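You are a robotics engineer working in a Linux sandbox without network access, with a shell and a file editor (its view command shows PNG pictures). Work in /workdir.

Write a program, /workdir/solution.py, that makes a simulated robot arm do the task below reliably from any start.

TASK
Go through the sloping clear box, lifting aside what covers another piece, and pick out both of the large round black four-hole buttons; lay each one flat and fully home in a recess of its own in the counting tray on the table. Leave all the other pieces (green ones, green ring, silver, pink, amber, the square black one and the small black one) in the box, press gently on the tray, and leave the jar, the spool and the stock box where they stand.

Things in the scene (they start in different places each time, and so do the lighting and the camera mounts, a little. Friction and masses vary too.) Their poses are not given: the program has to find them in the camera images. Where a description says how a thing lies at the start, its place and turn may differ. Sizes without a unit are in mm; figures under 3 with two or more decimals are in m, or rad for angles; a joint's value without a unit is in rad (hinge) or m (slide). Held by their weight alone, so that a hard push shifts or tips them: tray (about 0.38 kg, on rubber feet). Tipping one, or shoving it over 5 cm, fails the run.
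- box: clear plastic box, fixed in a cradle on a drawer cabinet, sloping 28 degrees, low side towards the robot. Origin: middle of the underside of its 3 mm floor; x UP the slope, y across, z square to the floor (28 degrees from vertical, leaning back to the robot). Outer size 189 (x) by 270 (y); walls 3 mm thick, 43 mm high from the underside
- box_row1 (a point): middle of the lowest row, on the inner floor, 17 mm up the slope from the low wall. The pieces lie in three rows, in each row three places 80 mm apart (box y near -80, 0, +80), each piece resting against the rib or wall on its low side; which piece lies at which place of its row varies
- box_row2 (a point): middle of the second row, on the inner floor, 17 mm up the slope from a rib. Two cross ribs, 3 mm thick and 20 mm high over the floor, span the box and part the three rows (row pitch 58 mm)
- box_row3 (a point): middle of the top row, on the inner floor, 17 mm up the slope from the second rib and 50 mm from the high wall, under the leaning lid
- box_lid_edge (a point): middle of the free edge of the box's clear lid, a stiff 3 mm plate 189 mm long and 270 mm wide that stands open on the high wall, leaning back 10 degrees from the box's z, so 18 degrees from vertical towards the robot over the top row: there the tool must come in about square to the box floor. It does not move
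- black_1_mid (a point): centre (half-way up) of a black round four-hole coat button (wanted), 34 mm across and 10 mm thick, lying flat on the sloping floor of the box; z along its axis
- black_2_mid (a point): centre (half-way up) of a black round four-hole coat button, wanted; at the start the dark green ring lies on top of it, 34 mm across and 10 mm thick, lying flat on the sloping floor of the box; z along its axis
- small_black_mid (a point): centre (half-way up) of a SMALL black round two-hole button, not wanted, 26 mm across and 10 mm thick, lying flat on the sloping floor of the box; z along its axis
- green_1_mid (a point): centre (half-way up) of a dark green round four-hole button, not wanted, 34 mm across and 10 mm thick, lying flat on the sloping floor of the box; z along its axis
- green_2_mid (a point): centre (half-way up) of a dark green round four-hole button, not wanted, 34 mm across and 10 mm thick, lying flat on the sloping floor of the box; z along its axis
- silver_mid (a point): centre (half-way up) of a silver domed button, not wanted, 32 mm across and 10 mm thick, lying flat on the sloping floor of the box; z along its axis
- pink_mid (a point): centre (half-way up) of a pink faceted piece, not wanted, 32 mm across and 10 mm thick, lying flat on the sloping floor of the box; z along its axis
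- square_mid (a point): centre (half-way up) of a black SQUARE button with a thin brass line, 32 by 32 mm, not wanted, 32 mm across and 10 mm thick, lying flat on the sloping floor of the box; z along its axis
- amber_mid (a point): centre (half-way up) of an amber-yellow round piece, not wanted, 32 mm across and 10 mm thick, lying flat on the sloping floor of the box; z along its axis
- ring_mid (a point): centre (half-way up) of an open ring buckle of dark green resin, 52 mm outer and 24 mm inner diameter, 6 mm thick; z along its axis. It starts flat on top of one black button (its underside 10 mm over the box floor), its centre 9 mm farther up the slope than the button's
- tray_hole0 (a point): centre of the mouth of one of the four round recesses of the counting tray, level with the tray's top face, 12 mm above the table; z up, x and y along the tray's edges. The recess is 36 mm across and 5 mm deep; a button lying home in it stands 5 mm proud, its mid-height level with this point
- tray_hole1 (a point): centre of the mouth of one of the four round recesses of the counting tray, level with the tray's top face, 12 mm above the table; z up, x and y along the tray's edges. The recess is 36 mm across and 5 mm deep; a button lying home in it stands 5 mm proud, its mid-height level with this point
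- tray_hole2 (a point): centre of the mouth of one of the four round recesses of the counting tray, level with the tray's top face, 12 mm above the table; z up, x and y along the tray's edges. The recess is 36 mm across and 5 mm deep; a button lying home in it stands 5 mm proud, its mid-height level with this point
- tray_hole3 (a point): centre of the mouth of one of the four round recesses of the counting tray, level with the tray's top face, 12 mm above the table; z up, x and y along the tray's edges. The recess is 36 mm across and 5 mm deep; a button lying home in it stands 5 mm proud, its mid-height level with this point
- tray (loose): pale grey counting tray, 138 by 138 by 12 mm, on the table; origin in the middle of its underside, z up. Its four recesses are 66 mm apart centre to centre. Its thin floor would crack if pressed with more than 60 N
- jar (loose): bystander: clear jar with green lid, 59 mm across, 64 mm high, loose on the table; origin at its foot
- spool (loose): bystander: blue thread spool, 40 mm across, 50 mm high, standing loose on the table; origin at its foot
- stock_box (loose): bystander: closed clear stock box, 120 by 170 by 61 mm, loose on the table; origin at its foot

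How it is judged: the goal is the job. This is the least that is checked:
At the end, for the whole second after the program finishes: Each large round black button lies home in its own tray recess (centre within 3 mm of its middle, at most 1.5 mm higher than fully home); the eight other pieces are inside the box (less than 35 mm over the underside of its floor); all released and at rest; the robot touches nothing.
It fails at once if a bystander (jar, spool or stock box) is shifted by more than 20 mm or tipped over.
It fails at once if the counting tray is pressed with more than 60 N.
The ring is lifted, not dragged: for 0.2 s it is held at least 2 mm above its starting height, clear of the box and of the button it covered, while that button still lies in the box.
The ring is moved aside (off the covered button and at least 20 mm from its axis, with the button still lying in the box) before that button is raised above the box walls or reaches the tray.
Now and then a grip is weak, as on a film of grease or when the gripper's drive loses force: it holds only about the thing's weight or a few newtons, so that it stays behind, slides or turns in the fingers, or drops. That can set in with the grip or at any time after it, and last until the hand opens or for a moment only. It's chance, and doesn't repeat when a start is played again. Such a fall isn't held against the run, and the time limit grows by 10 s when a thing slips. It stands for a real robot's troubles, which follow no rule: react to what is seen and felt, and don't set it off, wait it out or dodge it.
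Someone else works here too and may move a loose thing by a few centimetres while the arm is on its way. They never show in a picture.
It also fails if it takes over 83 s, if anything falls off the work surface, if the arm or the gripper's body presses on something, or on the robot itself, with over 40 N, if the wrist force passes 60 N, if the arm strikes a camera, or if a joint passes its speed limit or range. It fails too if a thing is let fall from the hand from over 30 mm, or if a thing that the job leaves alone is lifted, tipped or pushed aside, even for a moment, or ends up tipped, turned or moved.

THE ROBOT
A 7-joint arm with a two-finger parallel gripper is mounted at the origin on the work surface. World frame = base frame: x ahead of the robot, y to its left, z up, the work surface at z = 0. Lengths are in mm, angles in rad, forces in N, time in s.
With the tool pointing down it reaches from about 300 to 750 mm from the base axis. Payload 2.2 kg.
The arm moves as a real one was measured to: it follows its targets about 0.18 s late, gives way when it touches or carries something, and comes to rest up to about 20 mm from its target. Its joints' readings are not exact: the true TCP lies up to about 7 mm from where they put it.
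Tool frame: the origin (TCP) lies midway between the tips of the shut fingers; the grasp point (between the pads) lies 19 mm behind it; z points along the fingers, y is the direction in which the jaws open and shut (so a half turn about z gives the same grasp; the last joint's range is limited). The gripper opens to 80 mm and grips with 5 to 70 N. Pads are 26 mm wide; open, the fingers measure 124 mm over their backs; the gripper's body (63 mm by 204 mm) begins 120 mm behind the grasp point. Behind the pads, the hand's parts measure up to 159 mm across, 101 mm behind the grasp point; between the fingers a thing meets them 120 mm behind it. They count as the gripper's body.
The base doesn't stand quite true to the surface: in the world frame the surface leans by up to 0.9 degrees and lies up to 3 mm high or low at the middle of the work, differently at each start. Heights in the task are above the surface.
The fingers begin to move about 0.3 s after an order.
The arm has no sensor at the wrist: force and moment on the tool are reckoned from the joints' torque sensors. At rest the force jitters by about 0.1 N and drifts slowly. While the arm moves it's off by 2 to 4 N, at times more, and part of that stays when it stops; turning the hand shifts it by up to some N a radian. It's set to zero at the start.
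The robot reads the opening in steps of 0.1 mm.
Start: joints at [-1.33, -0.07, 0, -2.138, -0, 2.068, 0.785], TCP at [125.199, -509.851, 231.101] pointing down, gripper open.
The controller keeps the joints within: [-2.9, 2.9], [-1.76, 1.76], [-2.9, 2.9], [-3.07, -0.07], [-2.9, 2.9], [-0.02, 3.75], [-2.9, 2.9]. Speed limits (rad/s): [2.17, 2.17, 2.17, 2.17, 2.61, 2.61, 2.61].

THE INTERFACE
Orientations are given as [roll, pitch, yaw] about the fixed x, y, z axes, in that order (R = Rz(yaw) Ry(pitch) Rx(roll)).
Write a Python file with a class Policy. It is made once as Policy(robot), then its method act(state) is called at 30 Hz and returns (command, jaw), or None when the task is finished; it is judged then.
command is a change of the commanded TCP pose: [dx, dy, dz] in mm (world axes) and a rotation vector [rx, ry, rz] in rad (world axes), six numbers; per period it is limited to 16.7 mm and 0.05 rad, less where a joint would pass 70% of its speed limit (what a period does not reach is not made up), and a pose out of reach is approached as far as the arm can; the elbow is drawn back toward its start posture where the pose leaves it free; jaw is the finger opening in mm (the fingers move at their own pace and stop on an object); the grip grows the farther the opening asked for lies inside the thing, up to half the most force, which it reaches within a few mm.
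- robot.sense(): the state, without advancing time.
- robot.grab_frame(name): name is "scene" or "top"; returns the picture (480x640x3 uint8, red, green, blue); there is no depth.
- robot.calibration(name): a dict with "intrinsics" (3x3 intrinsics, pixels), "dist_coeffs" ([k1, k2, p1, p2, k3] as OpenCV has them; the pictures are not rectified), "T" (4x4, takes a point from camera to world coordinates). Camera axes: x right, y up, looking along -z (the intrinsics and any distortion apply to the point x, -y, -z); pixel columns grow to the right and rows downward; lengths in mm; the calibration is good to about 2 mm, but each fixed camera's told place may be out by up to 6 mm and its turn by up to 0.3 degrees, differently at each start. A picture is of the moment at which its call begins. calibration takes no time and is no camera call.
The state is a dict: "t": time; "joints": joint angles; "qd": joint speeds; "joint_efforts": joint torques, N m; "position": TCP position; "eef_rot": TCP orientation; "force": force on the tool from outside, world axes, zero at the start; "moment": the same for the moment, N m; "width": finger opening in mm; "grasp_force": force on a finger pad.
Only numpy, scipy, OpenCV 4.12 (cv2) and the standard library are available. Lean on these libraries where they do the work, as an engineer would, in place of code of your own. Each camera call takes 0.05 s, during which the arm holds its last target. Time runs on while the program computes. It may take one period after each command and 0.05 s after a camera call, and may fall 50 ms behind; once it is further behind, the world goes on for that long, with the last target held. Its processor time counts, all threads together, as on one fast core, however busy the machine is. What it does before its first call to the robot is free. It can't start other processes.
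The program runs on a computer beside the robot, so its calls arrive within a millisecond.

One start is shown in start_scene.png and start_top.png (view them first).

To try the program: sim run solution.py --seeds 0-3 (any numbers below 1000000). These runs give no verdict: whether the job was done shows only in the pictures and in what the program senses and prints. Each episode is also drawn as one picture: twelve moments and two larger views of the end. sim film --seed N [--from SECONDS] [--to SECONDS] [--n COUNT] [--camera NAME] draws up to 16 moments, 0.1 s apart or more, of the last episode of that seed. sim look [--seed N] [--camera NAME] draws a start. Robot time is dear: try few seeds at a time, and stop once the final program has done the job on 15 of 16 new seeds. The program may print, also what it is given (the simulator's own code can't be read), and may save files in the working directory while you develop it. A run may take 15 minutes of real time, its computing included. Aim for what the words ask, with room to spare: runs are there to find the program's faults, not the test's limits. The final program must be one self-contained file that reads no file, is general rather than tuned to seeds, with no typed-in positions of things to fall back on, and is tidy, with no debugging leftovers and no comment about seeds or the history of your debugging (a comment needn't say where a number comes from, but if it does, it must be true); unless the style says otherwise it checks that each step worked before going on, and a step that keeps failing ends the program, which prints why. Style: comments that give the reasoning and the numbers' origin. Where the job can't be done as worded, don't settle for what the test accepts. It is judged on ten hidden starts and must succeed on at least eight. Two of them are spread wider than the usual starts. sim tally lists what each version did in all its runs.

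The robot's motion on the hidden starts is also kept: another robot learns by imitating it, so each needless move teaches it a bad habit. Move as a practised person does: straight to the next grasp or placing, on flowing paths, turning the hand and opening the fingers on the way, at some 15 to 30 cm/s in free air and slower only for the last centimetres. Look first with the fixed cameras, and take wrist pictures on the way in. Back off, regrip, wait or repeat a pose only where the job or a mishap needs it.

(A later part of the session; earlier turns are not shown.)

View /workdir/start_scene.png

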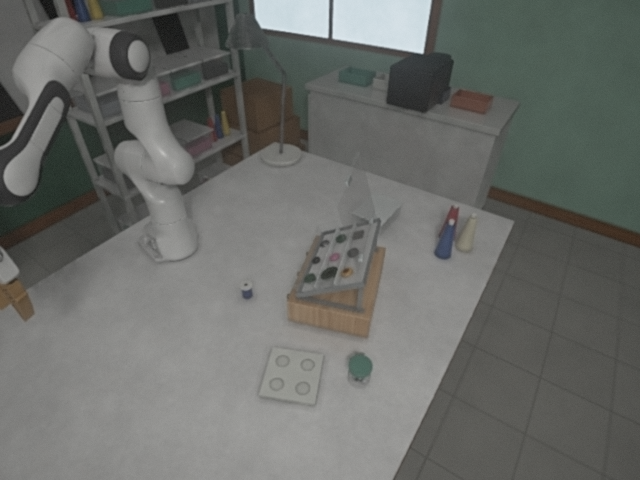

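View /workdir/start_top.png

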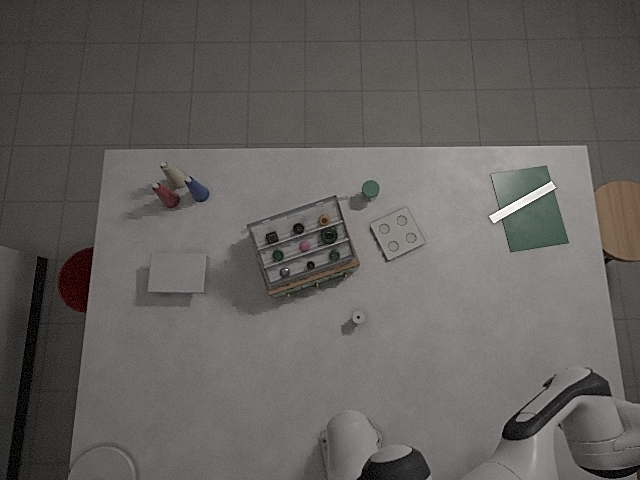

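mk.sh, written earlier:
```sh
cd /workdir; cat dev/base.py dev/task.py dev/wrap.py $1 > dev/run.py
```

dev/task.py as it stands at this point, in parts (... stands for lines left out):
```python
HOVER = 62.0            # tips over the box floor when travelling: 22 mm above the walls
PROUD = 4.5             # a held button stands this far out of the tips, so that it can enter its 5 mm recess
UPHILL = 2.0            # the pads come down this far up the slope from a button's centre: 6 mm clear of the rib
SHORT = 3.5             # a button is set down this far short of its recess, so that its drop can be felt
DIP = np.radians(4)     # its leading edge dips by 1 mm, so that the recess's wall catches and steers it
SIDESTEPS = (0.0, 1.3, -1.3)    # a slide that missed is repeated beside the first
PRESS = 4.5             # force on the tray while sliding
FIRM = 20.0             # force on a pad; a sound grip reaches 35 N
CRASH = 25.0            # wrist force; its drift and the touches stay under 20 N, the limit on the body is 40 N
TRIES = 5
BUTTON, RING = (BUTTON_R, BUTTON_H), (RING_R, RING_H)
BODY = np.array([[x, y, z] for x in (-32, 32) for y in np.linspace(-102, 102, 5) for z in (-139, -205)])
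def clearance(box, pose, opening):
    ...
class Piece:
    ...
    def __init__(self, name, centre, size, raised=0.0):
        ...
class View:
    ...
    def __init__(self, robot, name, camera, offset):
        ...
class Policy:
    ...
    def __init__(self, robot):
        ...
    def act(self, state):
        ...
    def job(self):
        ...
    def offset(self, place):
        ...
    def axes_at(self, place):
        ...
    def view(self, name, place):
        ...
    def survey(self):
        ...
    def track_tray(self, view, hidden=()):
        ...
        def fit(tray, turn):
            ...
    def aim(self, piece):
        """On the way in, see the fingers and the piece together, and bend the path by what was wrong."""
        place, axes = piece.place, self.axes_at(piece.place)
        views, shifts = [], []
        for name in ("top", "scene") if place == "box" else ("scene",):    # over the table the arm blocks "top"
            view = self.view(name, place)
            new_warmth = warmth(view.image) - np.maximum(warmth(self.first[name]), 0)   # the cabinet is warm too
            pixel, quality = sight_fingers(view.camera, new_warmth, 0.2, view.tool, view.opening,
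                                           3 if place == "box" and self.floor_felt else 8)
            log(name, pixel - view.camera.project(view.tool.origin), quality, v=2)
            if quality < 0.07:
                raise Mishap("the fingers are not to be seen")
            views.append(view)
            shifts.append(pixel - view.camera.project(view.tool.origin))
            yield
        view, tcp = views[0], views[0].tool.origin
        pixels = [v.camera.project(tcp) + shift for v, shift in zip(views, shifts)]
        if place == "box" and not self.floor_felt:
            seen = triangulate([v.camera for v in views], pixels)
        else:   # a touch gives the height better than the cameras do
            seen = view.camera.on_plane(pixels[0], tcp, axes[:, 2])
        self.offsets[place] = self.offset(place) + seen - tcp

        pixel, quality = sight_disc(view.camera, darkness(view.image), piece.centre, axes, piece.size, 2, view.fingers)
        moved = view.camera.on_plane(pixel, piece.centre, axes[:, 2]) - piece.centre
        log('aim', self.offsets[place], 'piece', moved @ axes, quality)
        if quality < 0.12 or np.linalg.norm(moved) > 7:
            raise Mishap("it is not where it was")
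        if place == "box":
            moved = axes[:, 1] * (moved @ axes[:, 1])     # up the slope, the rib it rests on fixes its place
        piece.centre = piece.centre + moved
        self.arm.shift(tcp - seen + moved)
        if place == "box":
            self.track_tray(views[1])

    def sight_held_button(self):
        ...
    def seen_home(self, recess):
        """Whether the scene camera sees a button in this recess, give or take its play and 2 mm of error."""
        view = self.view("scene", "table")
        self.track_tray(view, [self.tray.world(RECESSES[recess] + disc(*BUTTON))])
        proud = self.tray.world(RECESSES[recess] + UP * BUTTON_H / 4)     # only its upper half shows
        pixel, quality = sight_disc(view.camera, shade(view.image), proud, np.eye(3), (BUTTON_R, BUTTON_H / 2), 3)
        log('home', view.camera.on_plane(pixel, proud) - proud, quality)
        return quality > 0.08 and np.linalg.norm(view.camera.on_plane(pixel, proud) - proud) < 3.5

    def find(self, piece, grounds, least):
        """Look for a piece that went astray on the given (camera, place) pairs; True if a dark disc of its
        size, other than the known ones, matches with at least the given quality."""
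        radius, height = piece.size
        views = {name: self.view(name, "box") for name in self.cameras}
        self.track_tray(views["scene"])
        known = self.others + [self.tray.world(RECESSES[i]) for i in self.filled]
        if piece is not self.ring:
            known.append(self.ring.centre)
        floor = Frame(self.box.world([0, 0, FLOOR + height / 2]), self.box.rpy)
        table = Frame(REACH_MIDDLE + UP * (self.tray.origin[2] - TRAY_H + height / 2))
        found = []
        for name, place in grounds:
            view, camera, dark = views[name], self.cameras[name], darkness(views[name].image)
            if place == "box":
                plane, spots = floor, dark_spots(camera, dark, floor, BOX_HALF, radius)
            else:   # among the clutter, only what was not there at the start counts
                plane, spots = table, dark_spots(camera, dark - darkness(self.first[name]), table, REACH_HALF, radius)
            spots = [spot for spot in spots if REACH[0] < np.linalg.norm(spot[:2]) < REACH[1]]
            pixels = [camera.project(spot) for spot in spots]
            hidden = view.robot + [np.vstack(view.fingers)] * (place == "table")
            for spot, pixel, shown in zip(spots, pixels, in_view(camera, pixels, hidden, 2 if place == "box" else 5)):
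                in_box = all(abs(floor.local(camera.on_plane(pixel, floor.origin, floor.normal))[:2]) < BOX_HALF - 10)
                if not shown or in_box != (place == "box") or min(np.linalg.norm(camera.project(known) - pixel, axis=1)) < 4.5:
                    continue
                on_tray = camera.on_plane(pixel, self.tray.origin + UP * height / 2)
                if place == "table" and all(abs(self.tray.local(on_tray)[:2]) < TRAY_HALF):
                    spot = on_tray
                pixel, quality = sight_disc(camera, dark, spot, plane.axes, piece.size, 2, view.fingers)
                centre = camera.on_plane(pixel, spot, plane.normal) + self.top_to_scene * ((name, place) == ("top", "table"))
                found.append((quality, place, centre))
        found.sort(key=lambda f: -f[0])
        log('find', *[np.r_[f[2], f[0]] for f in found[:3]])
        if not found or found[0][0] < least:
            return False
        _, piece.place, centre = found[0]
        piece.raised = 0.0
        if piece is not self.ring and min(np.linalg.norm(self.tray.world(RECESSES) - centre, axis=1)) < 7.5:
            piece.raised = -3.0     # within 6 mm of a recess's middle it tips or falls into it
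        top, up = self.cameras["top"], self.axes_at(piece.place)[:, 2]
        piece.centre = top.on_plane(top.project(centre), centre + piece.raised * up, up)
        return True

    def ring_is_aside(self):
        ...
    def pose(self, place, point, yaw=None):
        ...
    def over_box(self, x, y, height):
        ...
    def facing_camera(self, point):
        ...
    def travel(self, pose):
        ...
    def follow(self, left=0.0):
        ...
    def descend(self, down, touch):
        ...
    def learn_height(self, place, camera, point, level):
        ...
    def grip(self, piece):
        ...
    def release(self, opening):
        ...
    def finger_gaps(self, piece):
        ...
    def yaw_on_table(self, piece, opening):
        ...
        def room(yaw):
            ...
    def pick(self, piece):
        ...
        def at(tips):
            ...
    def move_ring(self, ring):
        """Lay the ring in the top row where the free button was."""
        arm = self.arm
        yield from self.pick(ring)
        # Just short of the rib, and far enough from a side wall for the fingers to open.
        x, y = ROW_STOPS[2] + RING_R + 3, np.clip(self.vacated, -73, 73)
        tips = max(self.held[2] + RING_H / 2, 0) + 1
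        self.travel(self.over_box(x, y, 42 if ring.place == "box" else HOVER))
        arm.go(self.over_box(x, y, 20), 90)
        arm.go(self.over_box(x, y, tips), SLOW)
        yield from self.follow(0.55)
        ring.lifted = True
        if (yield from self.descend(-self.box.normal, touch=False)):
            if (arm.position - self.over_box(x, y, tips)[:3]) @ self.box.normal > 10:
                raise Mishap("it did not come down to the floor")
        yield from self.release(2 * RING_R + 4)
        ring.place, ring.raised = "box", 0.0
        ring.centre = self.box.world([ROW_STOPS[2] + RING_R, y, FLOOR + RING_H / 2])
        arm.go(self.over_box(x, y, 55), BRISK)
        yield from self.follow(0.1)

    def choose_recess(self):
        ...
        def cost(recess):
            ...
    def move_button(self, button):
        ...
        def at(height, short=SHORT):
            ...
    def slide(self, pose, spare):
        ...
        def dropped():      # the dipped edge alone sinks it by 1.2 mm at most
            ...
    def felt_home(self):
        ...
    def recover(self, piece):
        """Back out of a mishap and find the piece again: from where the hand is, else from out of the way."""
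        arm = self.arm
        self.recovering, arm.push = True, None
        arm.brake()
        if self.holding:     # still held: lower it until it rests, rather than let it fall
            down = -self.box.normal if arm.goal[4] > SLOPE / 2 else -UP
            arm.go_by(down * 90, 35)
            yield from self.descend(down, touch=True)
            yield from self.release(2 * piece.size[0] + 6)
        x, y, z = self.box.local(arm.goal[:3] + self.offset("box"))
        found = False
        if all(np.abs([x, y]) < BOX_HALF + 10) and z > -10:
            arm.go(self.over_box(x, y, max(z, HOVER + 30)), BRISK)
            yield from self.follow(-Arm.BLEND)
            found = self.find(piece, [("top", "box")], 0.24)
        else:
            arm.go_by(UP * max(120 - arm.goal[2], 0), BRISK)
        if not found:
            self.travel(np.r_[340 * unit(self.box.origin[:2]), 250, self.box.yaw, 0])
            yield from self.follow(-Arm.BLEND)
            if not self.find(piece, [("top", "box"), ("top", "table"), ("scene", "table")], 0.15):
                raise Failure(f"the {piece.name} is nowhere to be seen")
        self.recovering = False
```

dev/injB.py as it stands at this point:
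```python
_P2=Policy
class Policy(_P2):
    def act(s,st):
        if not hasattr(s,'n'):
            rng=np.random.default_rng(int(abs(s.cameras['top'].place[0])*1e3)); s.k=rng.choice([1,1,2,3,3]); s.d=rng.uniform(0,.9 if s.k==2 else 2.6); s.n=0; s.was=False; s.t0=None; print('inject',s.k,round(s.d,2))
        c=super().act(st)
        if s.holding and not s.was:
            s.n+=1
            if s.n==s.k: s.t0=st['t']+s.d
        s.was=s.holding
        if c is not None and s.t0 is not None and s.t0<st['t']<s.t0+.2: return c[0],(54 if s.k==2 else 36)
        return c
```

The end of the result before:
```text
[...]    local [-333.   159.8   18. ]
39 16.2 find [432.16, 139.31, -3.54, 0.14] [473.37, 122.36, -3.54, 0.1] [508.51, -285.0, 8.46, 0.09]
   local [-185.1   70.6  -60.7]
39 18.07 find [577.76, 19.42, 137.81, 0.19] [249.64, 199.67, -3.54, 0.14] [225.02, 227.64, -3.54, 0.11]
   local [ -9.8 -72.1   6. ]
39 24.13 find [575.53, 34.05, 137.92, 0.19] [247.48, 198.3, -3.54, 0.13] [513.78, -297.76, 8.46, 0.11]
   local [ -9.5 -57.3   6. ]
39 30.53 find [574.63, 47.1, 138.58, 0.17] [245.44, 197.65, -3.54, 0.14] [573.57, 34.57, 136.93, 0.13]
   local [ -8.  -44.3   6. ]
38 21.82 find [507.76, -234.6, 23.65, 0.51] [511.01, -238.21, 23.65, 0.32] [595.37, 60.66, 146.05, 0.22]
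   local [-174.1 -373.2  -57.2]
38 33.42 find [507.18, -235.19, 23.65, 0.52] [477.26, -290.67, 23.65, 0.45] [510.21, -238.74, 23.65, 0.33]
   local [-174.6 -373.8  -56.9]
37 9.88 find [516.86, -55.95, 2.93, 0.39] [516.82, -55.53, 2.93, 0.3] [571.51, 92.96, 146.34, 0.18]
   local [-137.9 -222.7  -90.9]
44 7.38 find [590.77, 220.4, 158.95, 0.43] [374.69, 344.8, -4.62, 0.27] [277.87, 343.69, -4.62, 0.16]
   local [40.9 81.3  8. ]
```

```bash
cd /workdir; python3 - <<'E'
def rep(a,b):
    global s
    assert s.count(a)==1,a
    s=s.replace(a,b)
p='dev/base.py'; s=open(p).read()
rep("inner, outer = abs(radii - radius + 8) < 6, abs(radii - radius - 5) < 3     # the ring has no dark middle","inner, outer = radii < radius - 2, abs(radii - radius - 5) < 3")
open(p,'w').write(s)
p='dev/task.py'; s=open(p).read()
rep('''    def find(self, piece, grounds, least):
        """Look for a piece that went astray on the given (camera, place) pairs; True if a dark disc of its
        size, other than the known ones, matches with at least the given quality."""''','''    def find(self, piece, searches):
        """Look for a piece that went astray. Each search is (camera, place, least quality of the match);
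        True if one of them finds a dark disc of its size, other than the known ones."""''')
rep("for name, place in grounds:","for name, place, least in searches:")
rep("""                found.append((quality, place, centre))
        found.sort(key=lambda f: -f[0])
        log('find', *[np.r_[f[2], f[0]] for f in found[:3]])
        if not found or found[0][0] < least:
            return False
        _, piece.place, centre = found[0]
""","""                if quality > least:
                    found.append((quality, place, centre))
        log('find', *[np.r_[f[2], f[0]] for f in found[:3]])
        if not found:
            return False
        _, piece.place, centre = max(found, key=lambda match: match[0])
""")
rep('self.find(piece, [("top", "box")], 0.24)','self.find(piece, [("top", "box", 0.24)])')
rep('''            if not self.find(piece, [("top", "box"), ("top", "table"), ("scene", "table")], 0.15):''',
'''            # In the box a piece may lean on a rib and match poorly; on the table, shadows match up to 0.16.
            if not self.find(piece, [("top", "box", 0.11), ("top", "table", 0.2), ("scene", "table", 0.2)]):''')
rep("if quality < 0.12 or np","if quality < 0.1 or np")
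rep("x, y = ROW_STOPS[2] + RING_R + 3, np","x, y = ROW_STOPS[2] + RING_R + 3 - self.held[0], np")
rep("give or take its play and 2 mm of error","give or take its play and 4 mm of error")
rep("- proud) < 3.5","- proud) < 5")
open(p,'w').write(s)
E
sed 's/s.k=rng.choice(\[1,1,2,3,3\])/rng.choice([1,1,2,3,3]); s.k=2/' dev/injB.py > dev/injD.py
sh dev/mk.sh dev/injD.py; sim run dev/run.py --seeds 25-28 | cut -c1-190 | grep -v "held seen\|rim\|released\|tray moved\|survey"
```

```text
seed 25: ran (34.08 s, 0.07 s of it while the program computed)
  peaks (forces smoothed over 0.04 s; joint_speed as a share of its limit): {'wrist_N': 8.91, 'joint_speed': 0.53}
  printed:
    inject 2 0.25
    3.34 aim [-6.73, 0.92, -11.28] piece [0.03, 0.15, 0.0] 0.39
    4.64 floor True [0.01, 0.66, 2.77]
    5.51 grip 29.28 35.46
    9.79 slide True -2.16 4.64
    10.82 home [0.4, 0.14, 0.0] 0.22
    The free button is placed
    12.74 aim [-6.17, -0.01, -14.21] piece [0.49, 0.07, -0.0] 0.25
    14.11 grip 48.64 33.73
    The ring: it slipped out of the fingers
    16.21 find
    18.07 find [577.92, 20.0, 137.94, 0.19]
    19.88 aim [-6.04, -0.16, -14.16] piece [-0.06, -0.3, -0.0] 0.18
    21.21 floor True [-0.55, -1.25, -0.22]
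    21.71 grip 47.07 28.33
    The ring is placed
    24.74 aim [-6.49, -0.3, -14.16] piece [-0.38, 4.55, 0.0] 0.28
    26.04 floor True [-0.27, -0.94, 0.41]
    26.91 grip 29.28 35.47
    31.12 slide True -1.47 3.76
    32.19 home [0.1, -0.41, 0.0] 0.22
    The covered button is placed
    /workdir/data/run047.pkl
seed 26: ran (28.02 s, 0.12 s of it while the program computed)
  peaks (forces smoothed over 0.04 s; joint_speed as a share of its limit): {'wrist_N': 10.15, 'joint_speed': 0.44}
  printed:
    inject 2 0.84
    3.47 aim [-9.27, 6.92, -10.27] piece [-0.44, 0.12, 0.0] 0.36
    4.67 floor True [-0.04, 0.91, 4.5]
    5.53 grip 29.16 35.33
    9.98 slide True -1.86 4.28
    11.02 home [1.09, -0.47, 0.0] 0.25
    The free button is placed
    13.37 aim [-8.7, 5.51, -15.33] piece [1.19, 0.13, 0.0] 0.25
    14.77 grip 48.52 35.01
    The ring is placed
    18.10 aim [-6.6, 6.55, -14.08] piece [1.15, -0.01, 0.0] 0.33
    19.43 floor True [0.0, 0.57, -0.28]
    20.30 grip 29.28 35.47
    25.02 slide True -1.74 4.86
    26.05 home [0.97, -0.49, 0.0] 0.22
    The covered button is placed
    /workdir/data/run045.pkl
seed 27: ran (30.47 s, 0.07 s of it while the program computed)
  peaks (forces smoothed over 0.04 s; joint_speed as a share of its limit): {'wrist_N': 8.2, 'joint_speed': 0.53}; upsets: ['tray was moved 32 mm at 2.3 s']
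  printed:
    inject 2 0.51
    3.67 aim [-0.01, -1.12, -2.37] piece [-0.02, -0.15, 0.0] 0.64
    4.94 floor True [-0.2, 0.23, 3.49]
    5.84 grip 29.4 35.36
    10.99 slide True -2.16 4.59
    12.03 home [1.08, -0.33, 0.0] 0.21
    The free button is placed
    14.11 aim [0.79, -2.7, -6.03] piece [0.59, -0.21, 0.0] 0.39
    15.47 grip 48.52 35.01
    The ring: it slipped out of the fingers
    17.88 find
    19.71 find [615.41, 32.92, 150.91, 0.17] [634.03, 107.88, 166.76, 0.21]
    The ring is placed
    21.48 aim [1.07, -2.98, -5.91] piece [-0.47, 1.27, -0.0] 0.52
    22.84 floor True [0.05, 1.29, -0.94]
    23.71 grip 29.16 35.03
    27.52 slide True -5.76 2.56
    28.59 home [2.69, -0.24, 0.0] 0.21
    The covered button is placed
    /workdir/data/run048.pkl
seed 28: ran (30.74 s, 0.07 s of it while the program computed)
  peaks (forces smoothed over 0.04 s; joint_speed as a share of its limit): {'wrist_N': 7.66, 'joint_speed': 0.53}
  printed:
    inject 2 0.45
    3.61 aim [-4.11, 7.7, -4.36] piece [-0.32, 0.13, -0.0] 0.62
    4.91 floor True [-0.2, -0.06, 2.72]
    5.81 grip 29.28 35.47
    10.46 slide True -1.87 4.78
    11.49 home [-0.23, 0.04, -0.0] 0.2
    The free button is placed
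    13.71 aim [-3.85, 8.91, -7.29] piece [0.6, 0.33, 0.0] 0.39
    15.11 grip 48.52 35.01
    The ring: it slipped out of the fingers
    17.44 find
    19.27 find [607.44, 173.2, 149.44, 0.17] [638.44, 106.55, 165.49, 0.26] [558.0, 80.63, 122.41, 0.12]
    The ring is placed
    21.01 aim [-4.09, 8.61, -7.42] piece [-0.36, 0.59, 0.0] 0.48
    22.38 floor True [-0.21, 0.55, -0.66]
    23.24 grip 29.28 35.41
    27.79 slide True -1.65 3.31
    28.82 home [0.22, -0.24, 0.0] 0.19
    The covered button is placed
    /workdir/data/run046.pkl
seed 25 drawn, picture: /workdir/pics/film_59_25.png
seed 26 drawn, picture: /workdir/pics/film_59_26.png
seed 27 drawn, picture: /workdir/pics/film_59_27.png
seed 28 drawn, picture: /workdir/pics/film_59_28.png
4 run
```

```bash
cd /workdir; cat > dev/build.sh <<'E'
cd /workdir; cat dev/base.py dev/task.py | grep -v "^ *log(" > solution.py
E
sh dev/build.sh; python3 -m pyflakes solution.py 2>&1 | head; python3 - <<'E'
import ast,re,collections
s=open('/workdir/solution.py').read(); t=ast.parse(s)
c=collections.Counter(re.findall(r'\w+',s))
for n in ast.walk(t):
    names=[]
    if isinstance(n,ast.FunctionDef):
        names=[n.name]
        st={x.id for x in ast.walk(n) if isinstance(x,ast.Name) and isinstance(x.ctx,ast.Store)}|{a.arg for a in n.args.args}
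        ld={x.id for x in ast.walk(n) if isinstance(x,ast.Name) and isinstance(x.ctx,ast.Load)}
        if st-ld-{'_','self'}: print(n.name,st-ld)
    if isinstance(n,ast.Name) and isinstance(n.ctx,ast.Store): names=[n.id]
    if isinstance(n,ast.Attribute) and isinstance(n.ctx,ast.Store): names=[n.attr]
    for k in names:
        if c[k]<2: print('once',k)
for i,l in enumerate(s.split('\n'),1):
    if len(l)>120: print(i,len(l),l)
print(len(s.split('\n')))
E
grep -n "log\b" solution.py
```

```text
496 121         springs, dampers, inertia = (np.diag(joint) + flange.T @ np.diag(np.repeat([linear * 1e-6, angular], 3)) @ flange
759 127                 if not shown or in_box != (place == "box") or min(np.linalg.norm(camera.project(known) - pixel, axis=1)) < 4.5:
765 125                 centre = camera.on_plane(pixel, spot, plane.normal) + self.top_to_scene * ((name, place) == ("top", "table"))
958 124             self.held = Frame(arm.position, arm.state["eef_rot"]).local(self.pose(place, piece.centre, yaw)[:3]) * [1, 0, 1]
1120
137:    """Minus the log of the weakest colour: high on every piece, with steps that do not depend on the light."""
139:    return smooth(-np.log(np.minimum(np.minimum(red, green), blue) + np.float32(10)))
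160:    grey = np.log(cv2.cvtColor(image, cv2.COLOR_RGB2GRAY) + np.float32(10))
235:    red, green, blue = cv2.split(np.log((smooth(image, 1.2) + 20) / (white(image) + 20)))
```

```bash
cd /workdir; python3 - <<'E'
def rep(a,b):
    global s
    assert s.count(a)==1,a
    s=s.replace(a,b)
p='dev/base.py'; s=open(p).read()
rep("""        springs, dampers, inertia = (np.diag(joint) + flange.T @ np.diag(np.repeat([linear * 1e-6, angular], 3)) @ flange
                                     for joint, linear, angular in (SPRINGS, DAMPERS, INERTIAS))
""","""        springs, dampers, inertia = (
            np.diag(joint) + flange.T @ np.diag(np.repeat([linear * 1e-6, angular], 3)) @ flange
            for joint, linear, angular in (SPRINGS, DAMPERS, INERTIAS))
""")
open(p,'w').write(s)
p='dev/task.py'; s=open(p).read()
rep("""                if not shown or in_box != (place == "box") or min(np.linalg.norm(camera.project(known) - pixel, axis=1)) < 4.5:
""","""                is_known = min(np.linalg.norm(camera.project(known) - pixel, axis=1)) < 4.5     # about its radius
                if is_known or not shown or in_box != (place == "box"):
""")
rep("# about its radius","# pixels")
rep("""                centre = camera.on_plane(pixel, spot, plane.normal) + self.top_to_scene * ((name, place) == ("top", "table"))
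""","""                centre = camera.on_plane(pixel, spot, plane.normal)
                if (name, place) == ("top", "table"):
                    centre += self.top_to_scene
""")
rep("""            self.held = Frame(arm.position, arm.state["eef_rot"]).local(self.pose(place, piece.centre, yaw)[:3]) * [1, 0, 1]
""","""            tool = Frame(arm.position + self.offset(place), arm.state["eef_rot"])
            self.held = tool.local(piece.centre) * [1, 0, 1]    # the jaws centre it sideways
""")
rep("on the table, shadows match up to 0.16.","on the table, shadows match about 0.15.")
open(p,'w').write(s)
E
sh dev/build.sh; awk 'length>120' solution.py; sim run solution.py --seeds 100-107
```

```text
seed 100: ran (27.76 s, 0.09 s of it while the program computed)
  peaks (forces smoothed over 0.04 s; joint_speed as a share of its limit): {'wrist_N': 7.29, 'joint_speed': 0.43}
  printed:
    The free button is placed
    The ring is placed
    The covered button is placed
seed 101: ran (27.71 s, 0.07 s of it while the program computed)
  peaks (forces smoothed over 0.04 s; joint_speed as a share of its limit): {'wrist_N': 6.11, 'joint_speed': 0.61}
  printed:
    The free button is placed
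    The ring is placed
    The covered button is placed
seed 102: ran (28.37 s, 0.07 s of it while the program computed)
  peaks (forces smoothed over 0.04 s; joint_speed as a share of its limit): {'wrist_N': 7.62, 'joint_speed': 0.51}; upsets: ['tray was moved 26 mm at 7.4 s']
  printed:
    The free button is placed
    The ring is placed
    The covered button is placed
seed 103: ran (28.87 s, 0.07 s of it while the program computed)
  peaks (forces smoothed over 0.04 s; joint_speed as a share of its limit): {'wrist_N': 11.62, 'joint_speed': 0.37}; upsets: ['tray was moved 18 mm at 8.0 s']
  printed:
    The free button is placed
    The ring is placed
    The covered button is placed
seed 104: ran (28.87 s, 0.07 s of it while the program computed)
  peaks (forces smoothed over 0.04 s; joint_speed as a share of its limit): {'wrist_N': 8.8, 'joint_speed': 0.57}
  printed:
    The free button is placed
    The ring is placed
    The covered button is placed
seed 105: ran (29.34 s, 0.07 s of it while the program computed)
  peaks (forces smoothed over 0.04 s; joint_speed as a share of its limit): {'wrist_N': 8.54, 'joint_speed': 0.39}; upsets: ['tray was moved 29 mm at 8.1 s']
  printed:
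    The free button is placed
    The ring is placed
    The covered button is placed
seed 106: ran (28.59 s, 0.06 s of it while the program computed)
  peaks (forces smoothed over 0.04 s; joint_speed as a share of its limit): {'wrist_N': 7.52, 'joint_speed': 0.53}
  printed:
    The free button is placed
    The ring is placed
    The covered button is placed
seed 107: ran (28.52 s, 0.08 s of it while the program computed)
  peaks (forces smoothed over 0.04 s; joint_speed as a share of its limit): {'wrist_N': 6.42, 'joint_speed': 0.34}
  printed:
    The free button is placed
    The ring is placed
    The covered button is placed
seed 100 drawn, picture: /workdir/pics/film_67_100.png
seed 101 drawn, picture: /workdir/pics/film_67_101.png
seed 102 drawn, picture: /workdir/pics/film_67_102.png
seed 103 drawn, picture: /workdir/pics/film_67_103.png
seed 104 drawn, picture: /workdir/pics/film_67_104.png
seed 105 drawn, picture: /workdir/pics/film_67_105.png
seed 106 drawn, picture: /workdir/pics/film_67_106.png
seed 107 drawn, picture: /workdir/pics/film_67_107.png
8 run
```

```bash
cd /workdir; sim run solution.py --seeds 108-115; sim tally | tail -8
```

View /workdir/pics/film_67_103.png

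```text
seed 108: ran (29.17 s, 0.07 s of it while the program computed)
  peaks (forces smoothed over 0.04 s; joint_speed as a share of its limit): {'wrist_N': 8.5, 'joint_speed': 0.45}; upsets: ['tray was moved 27 mm at 8.0 s']
  printed:
    The free button is placed
    The ring is placed
    The covered button is placed
seed 109: ran (30.25 s, 0.08 s of it while the program computed)
  peaks (forces smoothed over 0.04 s; joint_speed as a share of its limit): {'wrist_N': 9.93, 'joint_speed': 0.41}
  printed:
    The free button is placed
    The ring is placed
    The covered button is placed
seed 110: ran (29.19 s, 0.09 s of it while the program computed)
  peaks (forces smoothed over 0.04 s; joint_speed as a share of its limit): {'wrist_N': 8.29, 'joint_speed': 0.36}
  printed:
    The free button is placed
    The ring is placed
    The covered button is placed
seed 111: ran (33.38 s, 0.08 s of it while the program computed)
  peaks (forces smoothed over 0.04 s; joint_speed as a share of its limit): {'wrist_N': 6.64, 'joint_speed': 0.52}
  printed:
    The free button: the grip is weak
    The free button: it slipped out of the fingers
    The free button is placed
    The ring is placed
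    The covered button is placed
seed 112: ran (27.35 s, 0.08 s of it while the program computed)
  peaks (forces smoothed over 0.04 s; joint_speed as a share of its limit): {'wrist_N': 8.44, 'joint_speed': 0.42}
  printed:
    The free button is placed
    The ring is placed
    The covered button is placed
seed 113: ran (27.11 s, 0.07 s of it while the program computed)
  peaks (forces smoothed over 0.04 s; joint_speed as a share of its limit): {'wrist_N': 7.8, 'joint_speed': 0.58}
  printed:
    The free button is placed
    The ring is placed
    The covered button is placed
seed 114: ran (32.0 s, 0.08 s of it while the program computed)
  peaks (forces smoothed over 0.04 s; joint_speed as a share of its limit): {'wrist_N': 7.7, 'joint_speed': 0.5}
  printed:
    The free button is placed
    The ring is placed
    The covered button is placed
seed 115: ran (28.48 s, 0.08 s of it while the program computed)
  peaks (forces smoothed over 0.04 s; joint_speed as a share of its limit): {'wrist_N': 7.21, 'joint_speed': 0.62}
  printed:
    The free button is placed
    The ring is placed
    The covered button is placed
seed 108 drawn, picture: /workdir/pics/film_75_108.png
seed 109 drawn, picture: /workdir/pics/film_75_109.png
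seed 110 drawn, picture: /workdir/pics/film_75_110.png
seed 111 drawn, picture: /workdir/pics/film_75_111.png
seed 112 drawn, picture: /workdir/pics/film_75_112.png
seed 113 drawn, picture: /workdir/pics/film_75_113.png
seed 114 drawn, picture: /workdir/pics/film_75_114.png
seed 115 drawn, picture: /workdir/pics/film_75_115.png
8 run
version 10, dev/run.py: 3 runs, on seeds 13-15; peak wrist force 9 N, highest fall 2 mm, largest shift of a thing to be left alone 0 mm
version 11, dev/run.py: 6 runs, on seeds 16-21; peak wrist force 10 N, highest fall 130 mm, largest shift of a thing to be left alone 0 mm
version 12, dev/run.py: 8 runs, on seeds 19-26; peak wrist force 12 N, highest fall 129 mm, largest shift of a thing to be left alone 0 mm
version 13, dev/run.py: 3 runs, on seeds 19,21,25; peak wrist force 14 N, highest fall 129 mm, largest shift of a thing to be left alone 0 mm
version 14, dev/runB.py: 1 runs, on seeds 25; peak wrist force 7 N, highest fall 8 mm, largest shift of a thing to be left alone 0 mm
version 15, dev/run.py: 4 runs, on seeds 30-33; peak wrist force 9 N, highest fall 1 mm, largest shift of a thing to be left alone 0 mm
version 16, dev/run.py: 4 runs, on seeds 25-28; peak wrist force 10 N, highest fall 14 mm, largest shift of a thing to be left alone 0 mm
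version 17, solution.py as it stands: 16 runs, on seeds 100-115; peak wrist force 12 N, highest fall 2 mm, largest shift of a thing to be left alone 0 mm
```

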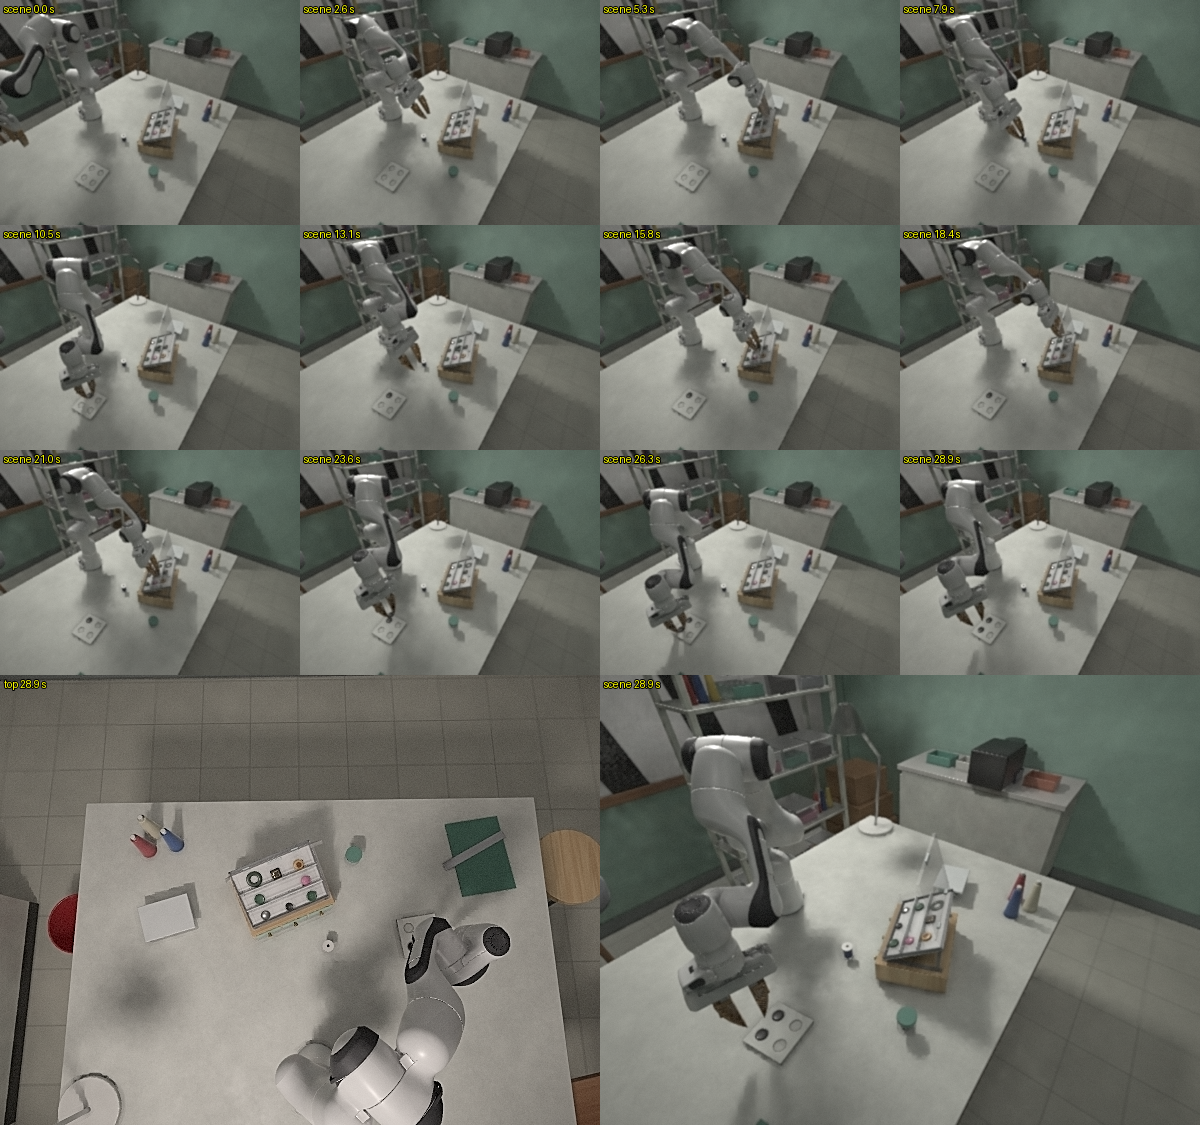

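```bash
cd /workdir; python3 - <<'E'
import cv2,glob,numpy as np
T=[];B=[]
for k in range(100,116):
    im=cv2.imread(glob.glob('pics/film_*_%d.png'%k)[0])
    t=cv2.resize(im[675+270:675+440,600+70:600+290],None,fx=2.2,fy=2.2,interpolation=cv2.INTER_CUBIC)
    b=cv2.resize(im[675+150:675+285,200:375],None,fx=2.75,fy=2.75,interpolation=cv2.INTER_CUBIC)
    for z,L in((t,T),(b,B)):
        z=cv2.convertScaleAbs(z,alpha=1.25);cv2.putText(z,str(k),(5,20),0,.7,(0,0,255),2);L.append(z)
for L,n in((T,'t'),(B,'b')): cv2.imwrite('dev/end_%s.png'%n,np.vstack([np.hstack(L[i:i+4]) for i in range(0,16,4)]))
E
```

View /workdir/dev/end_t.png

View /workdir/dev/end_b.png

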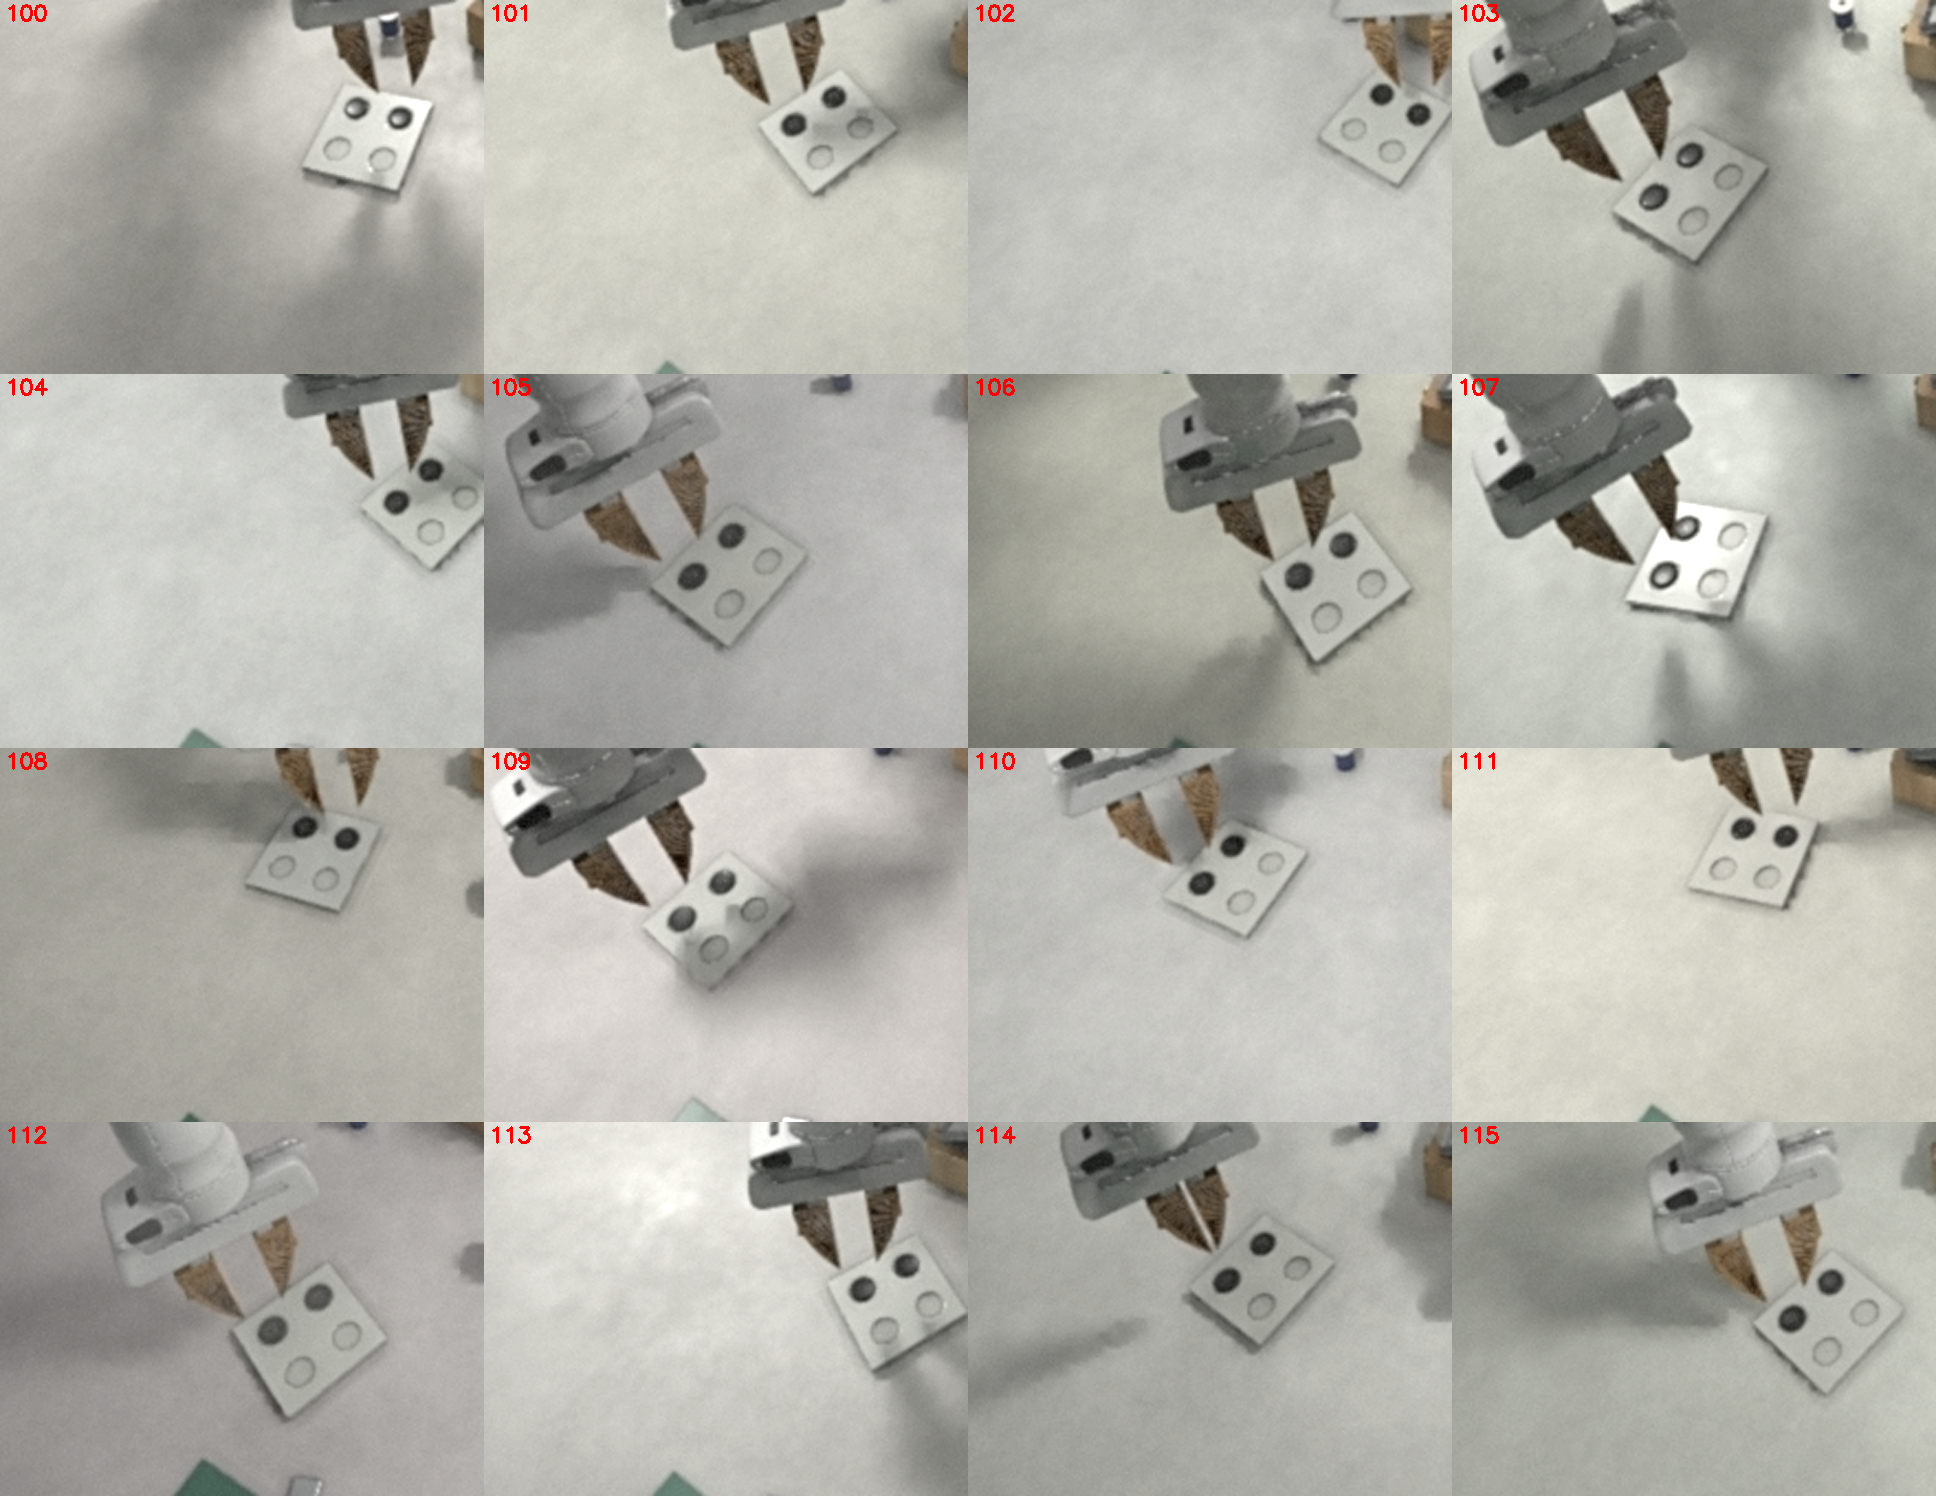

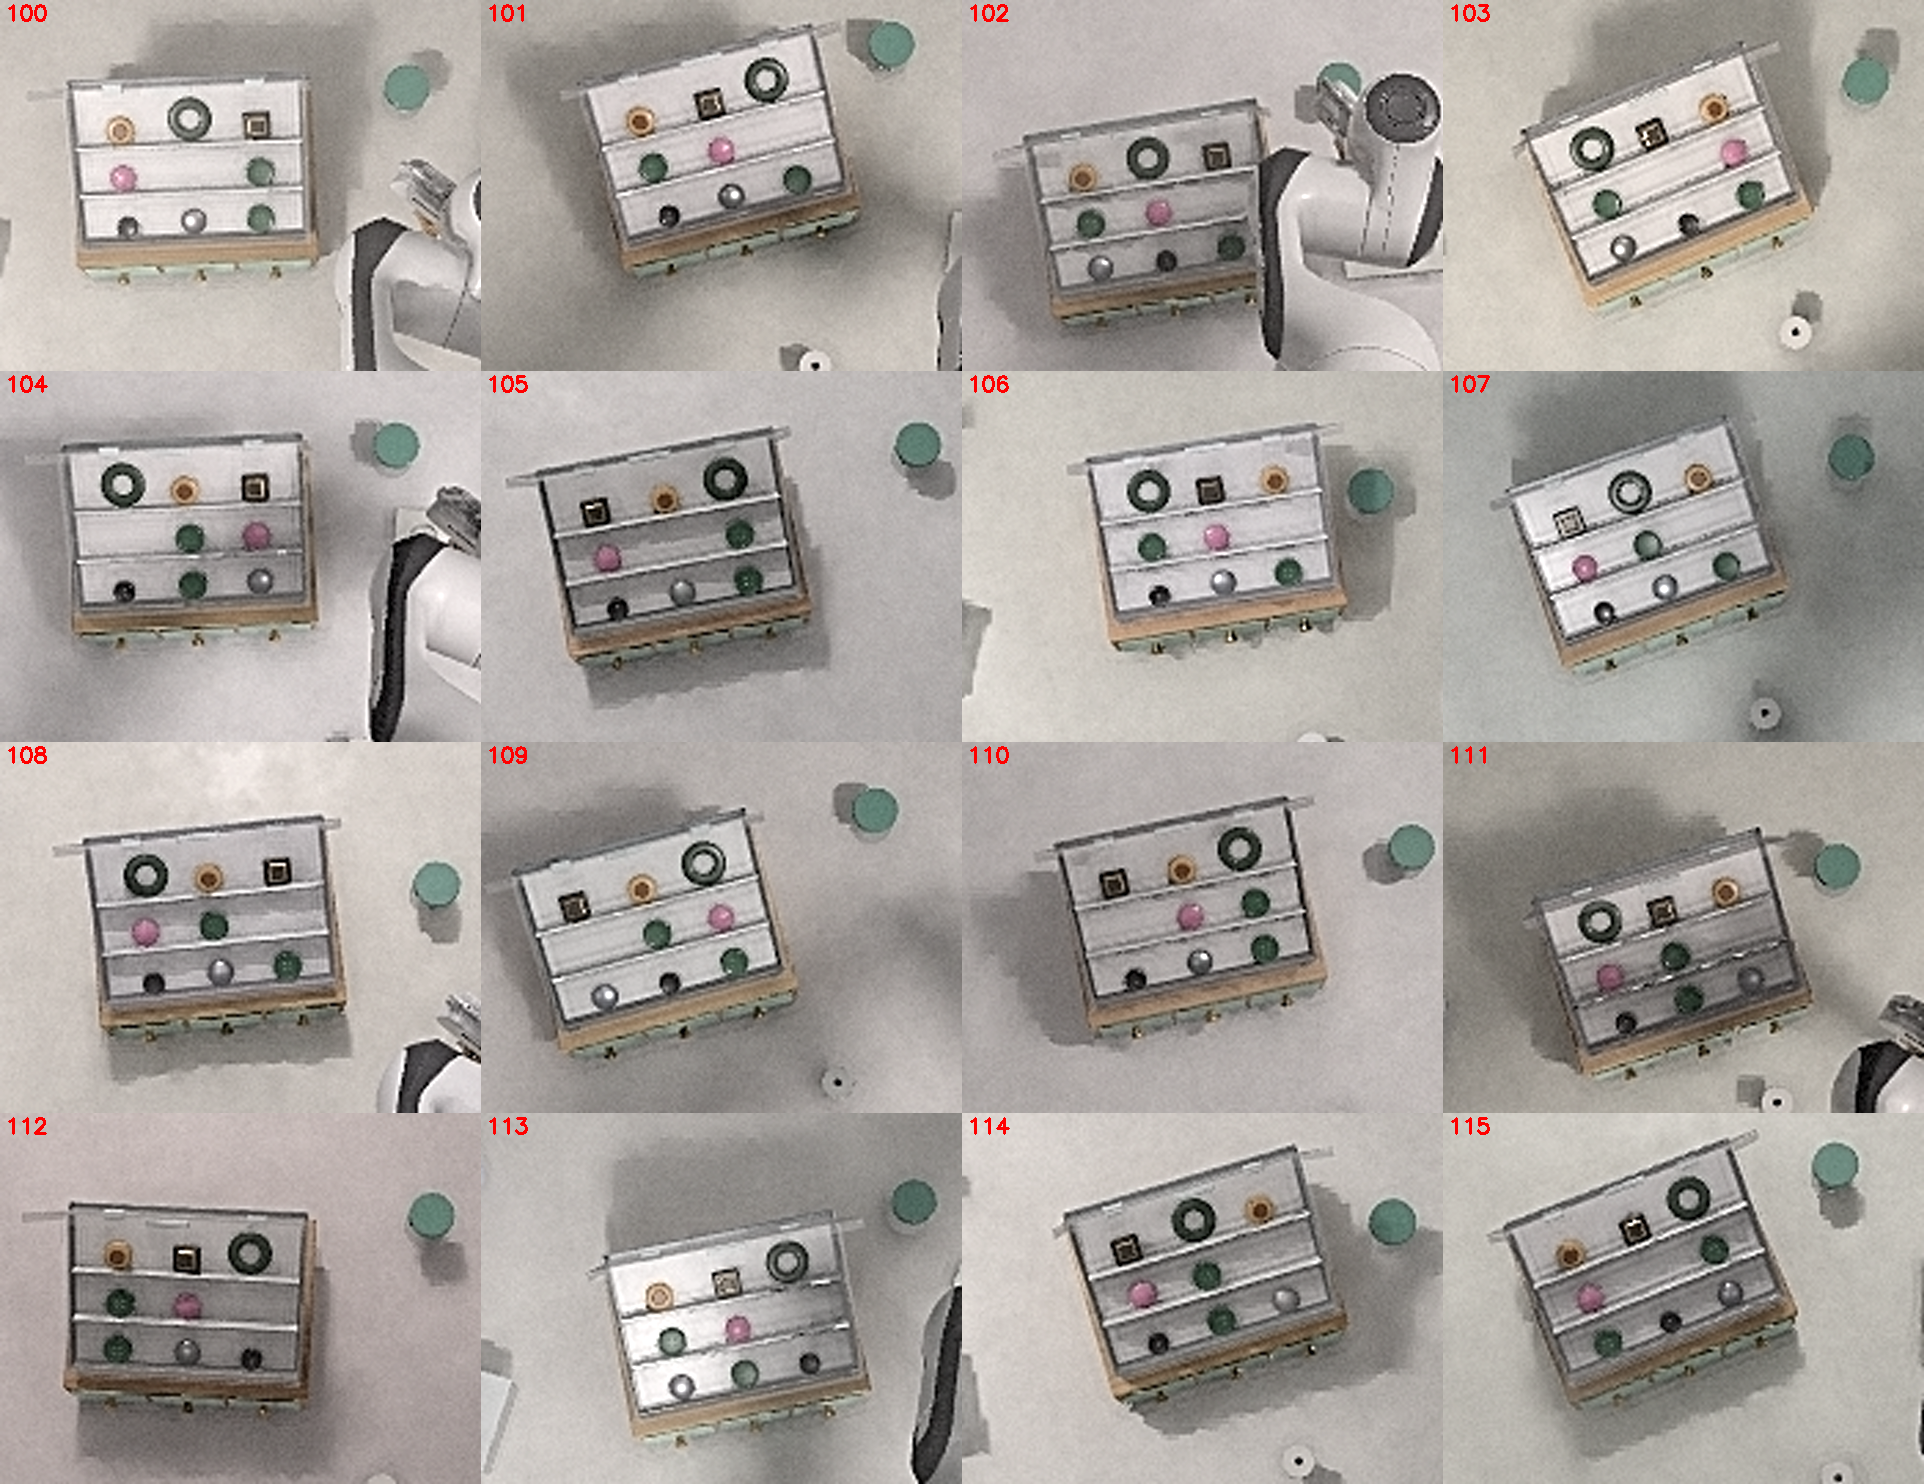

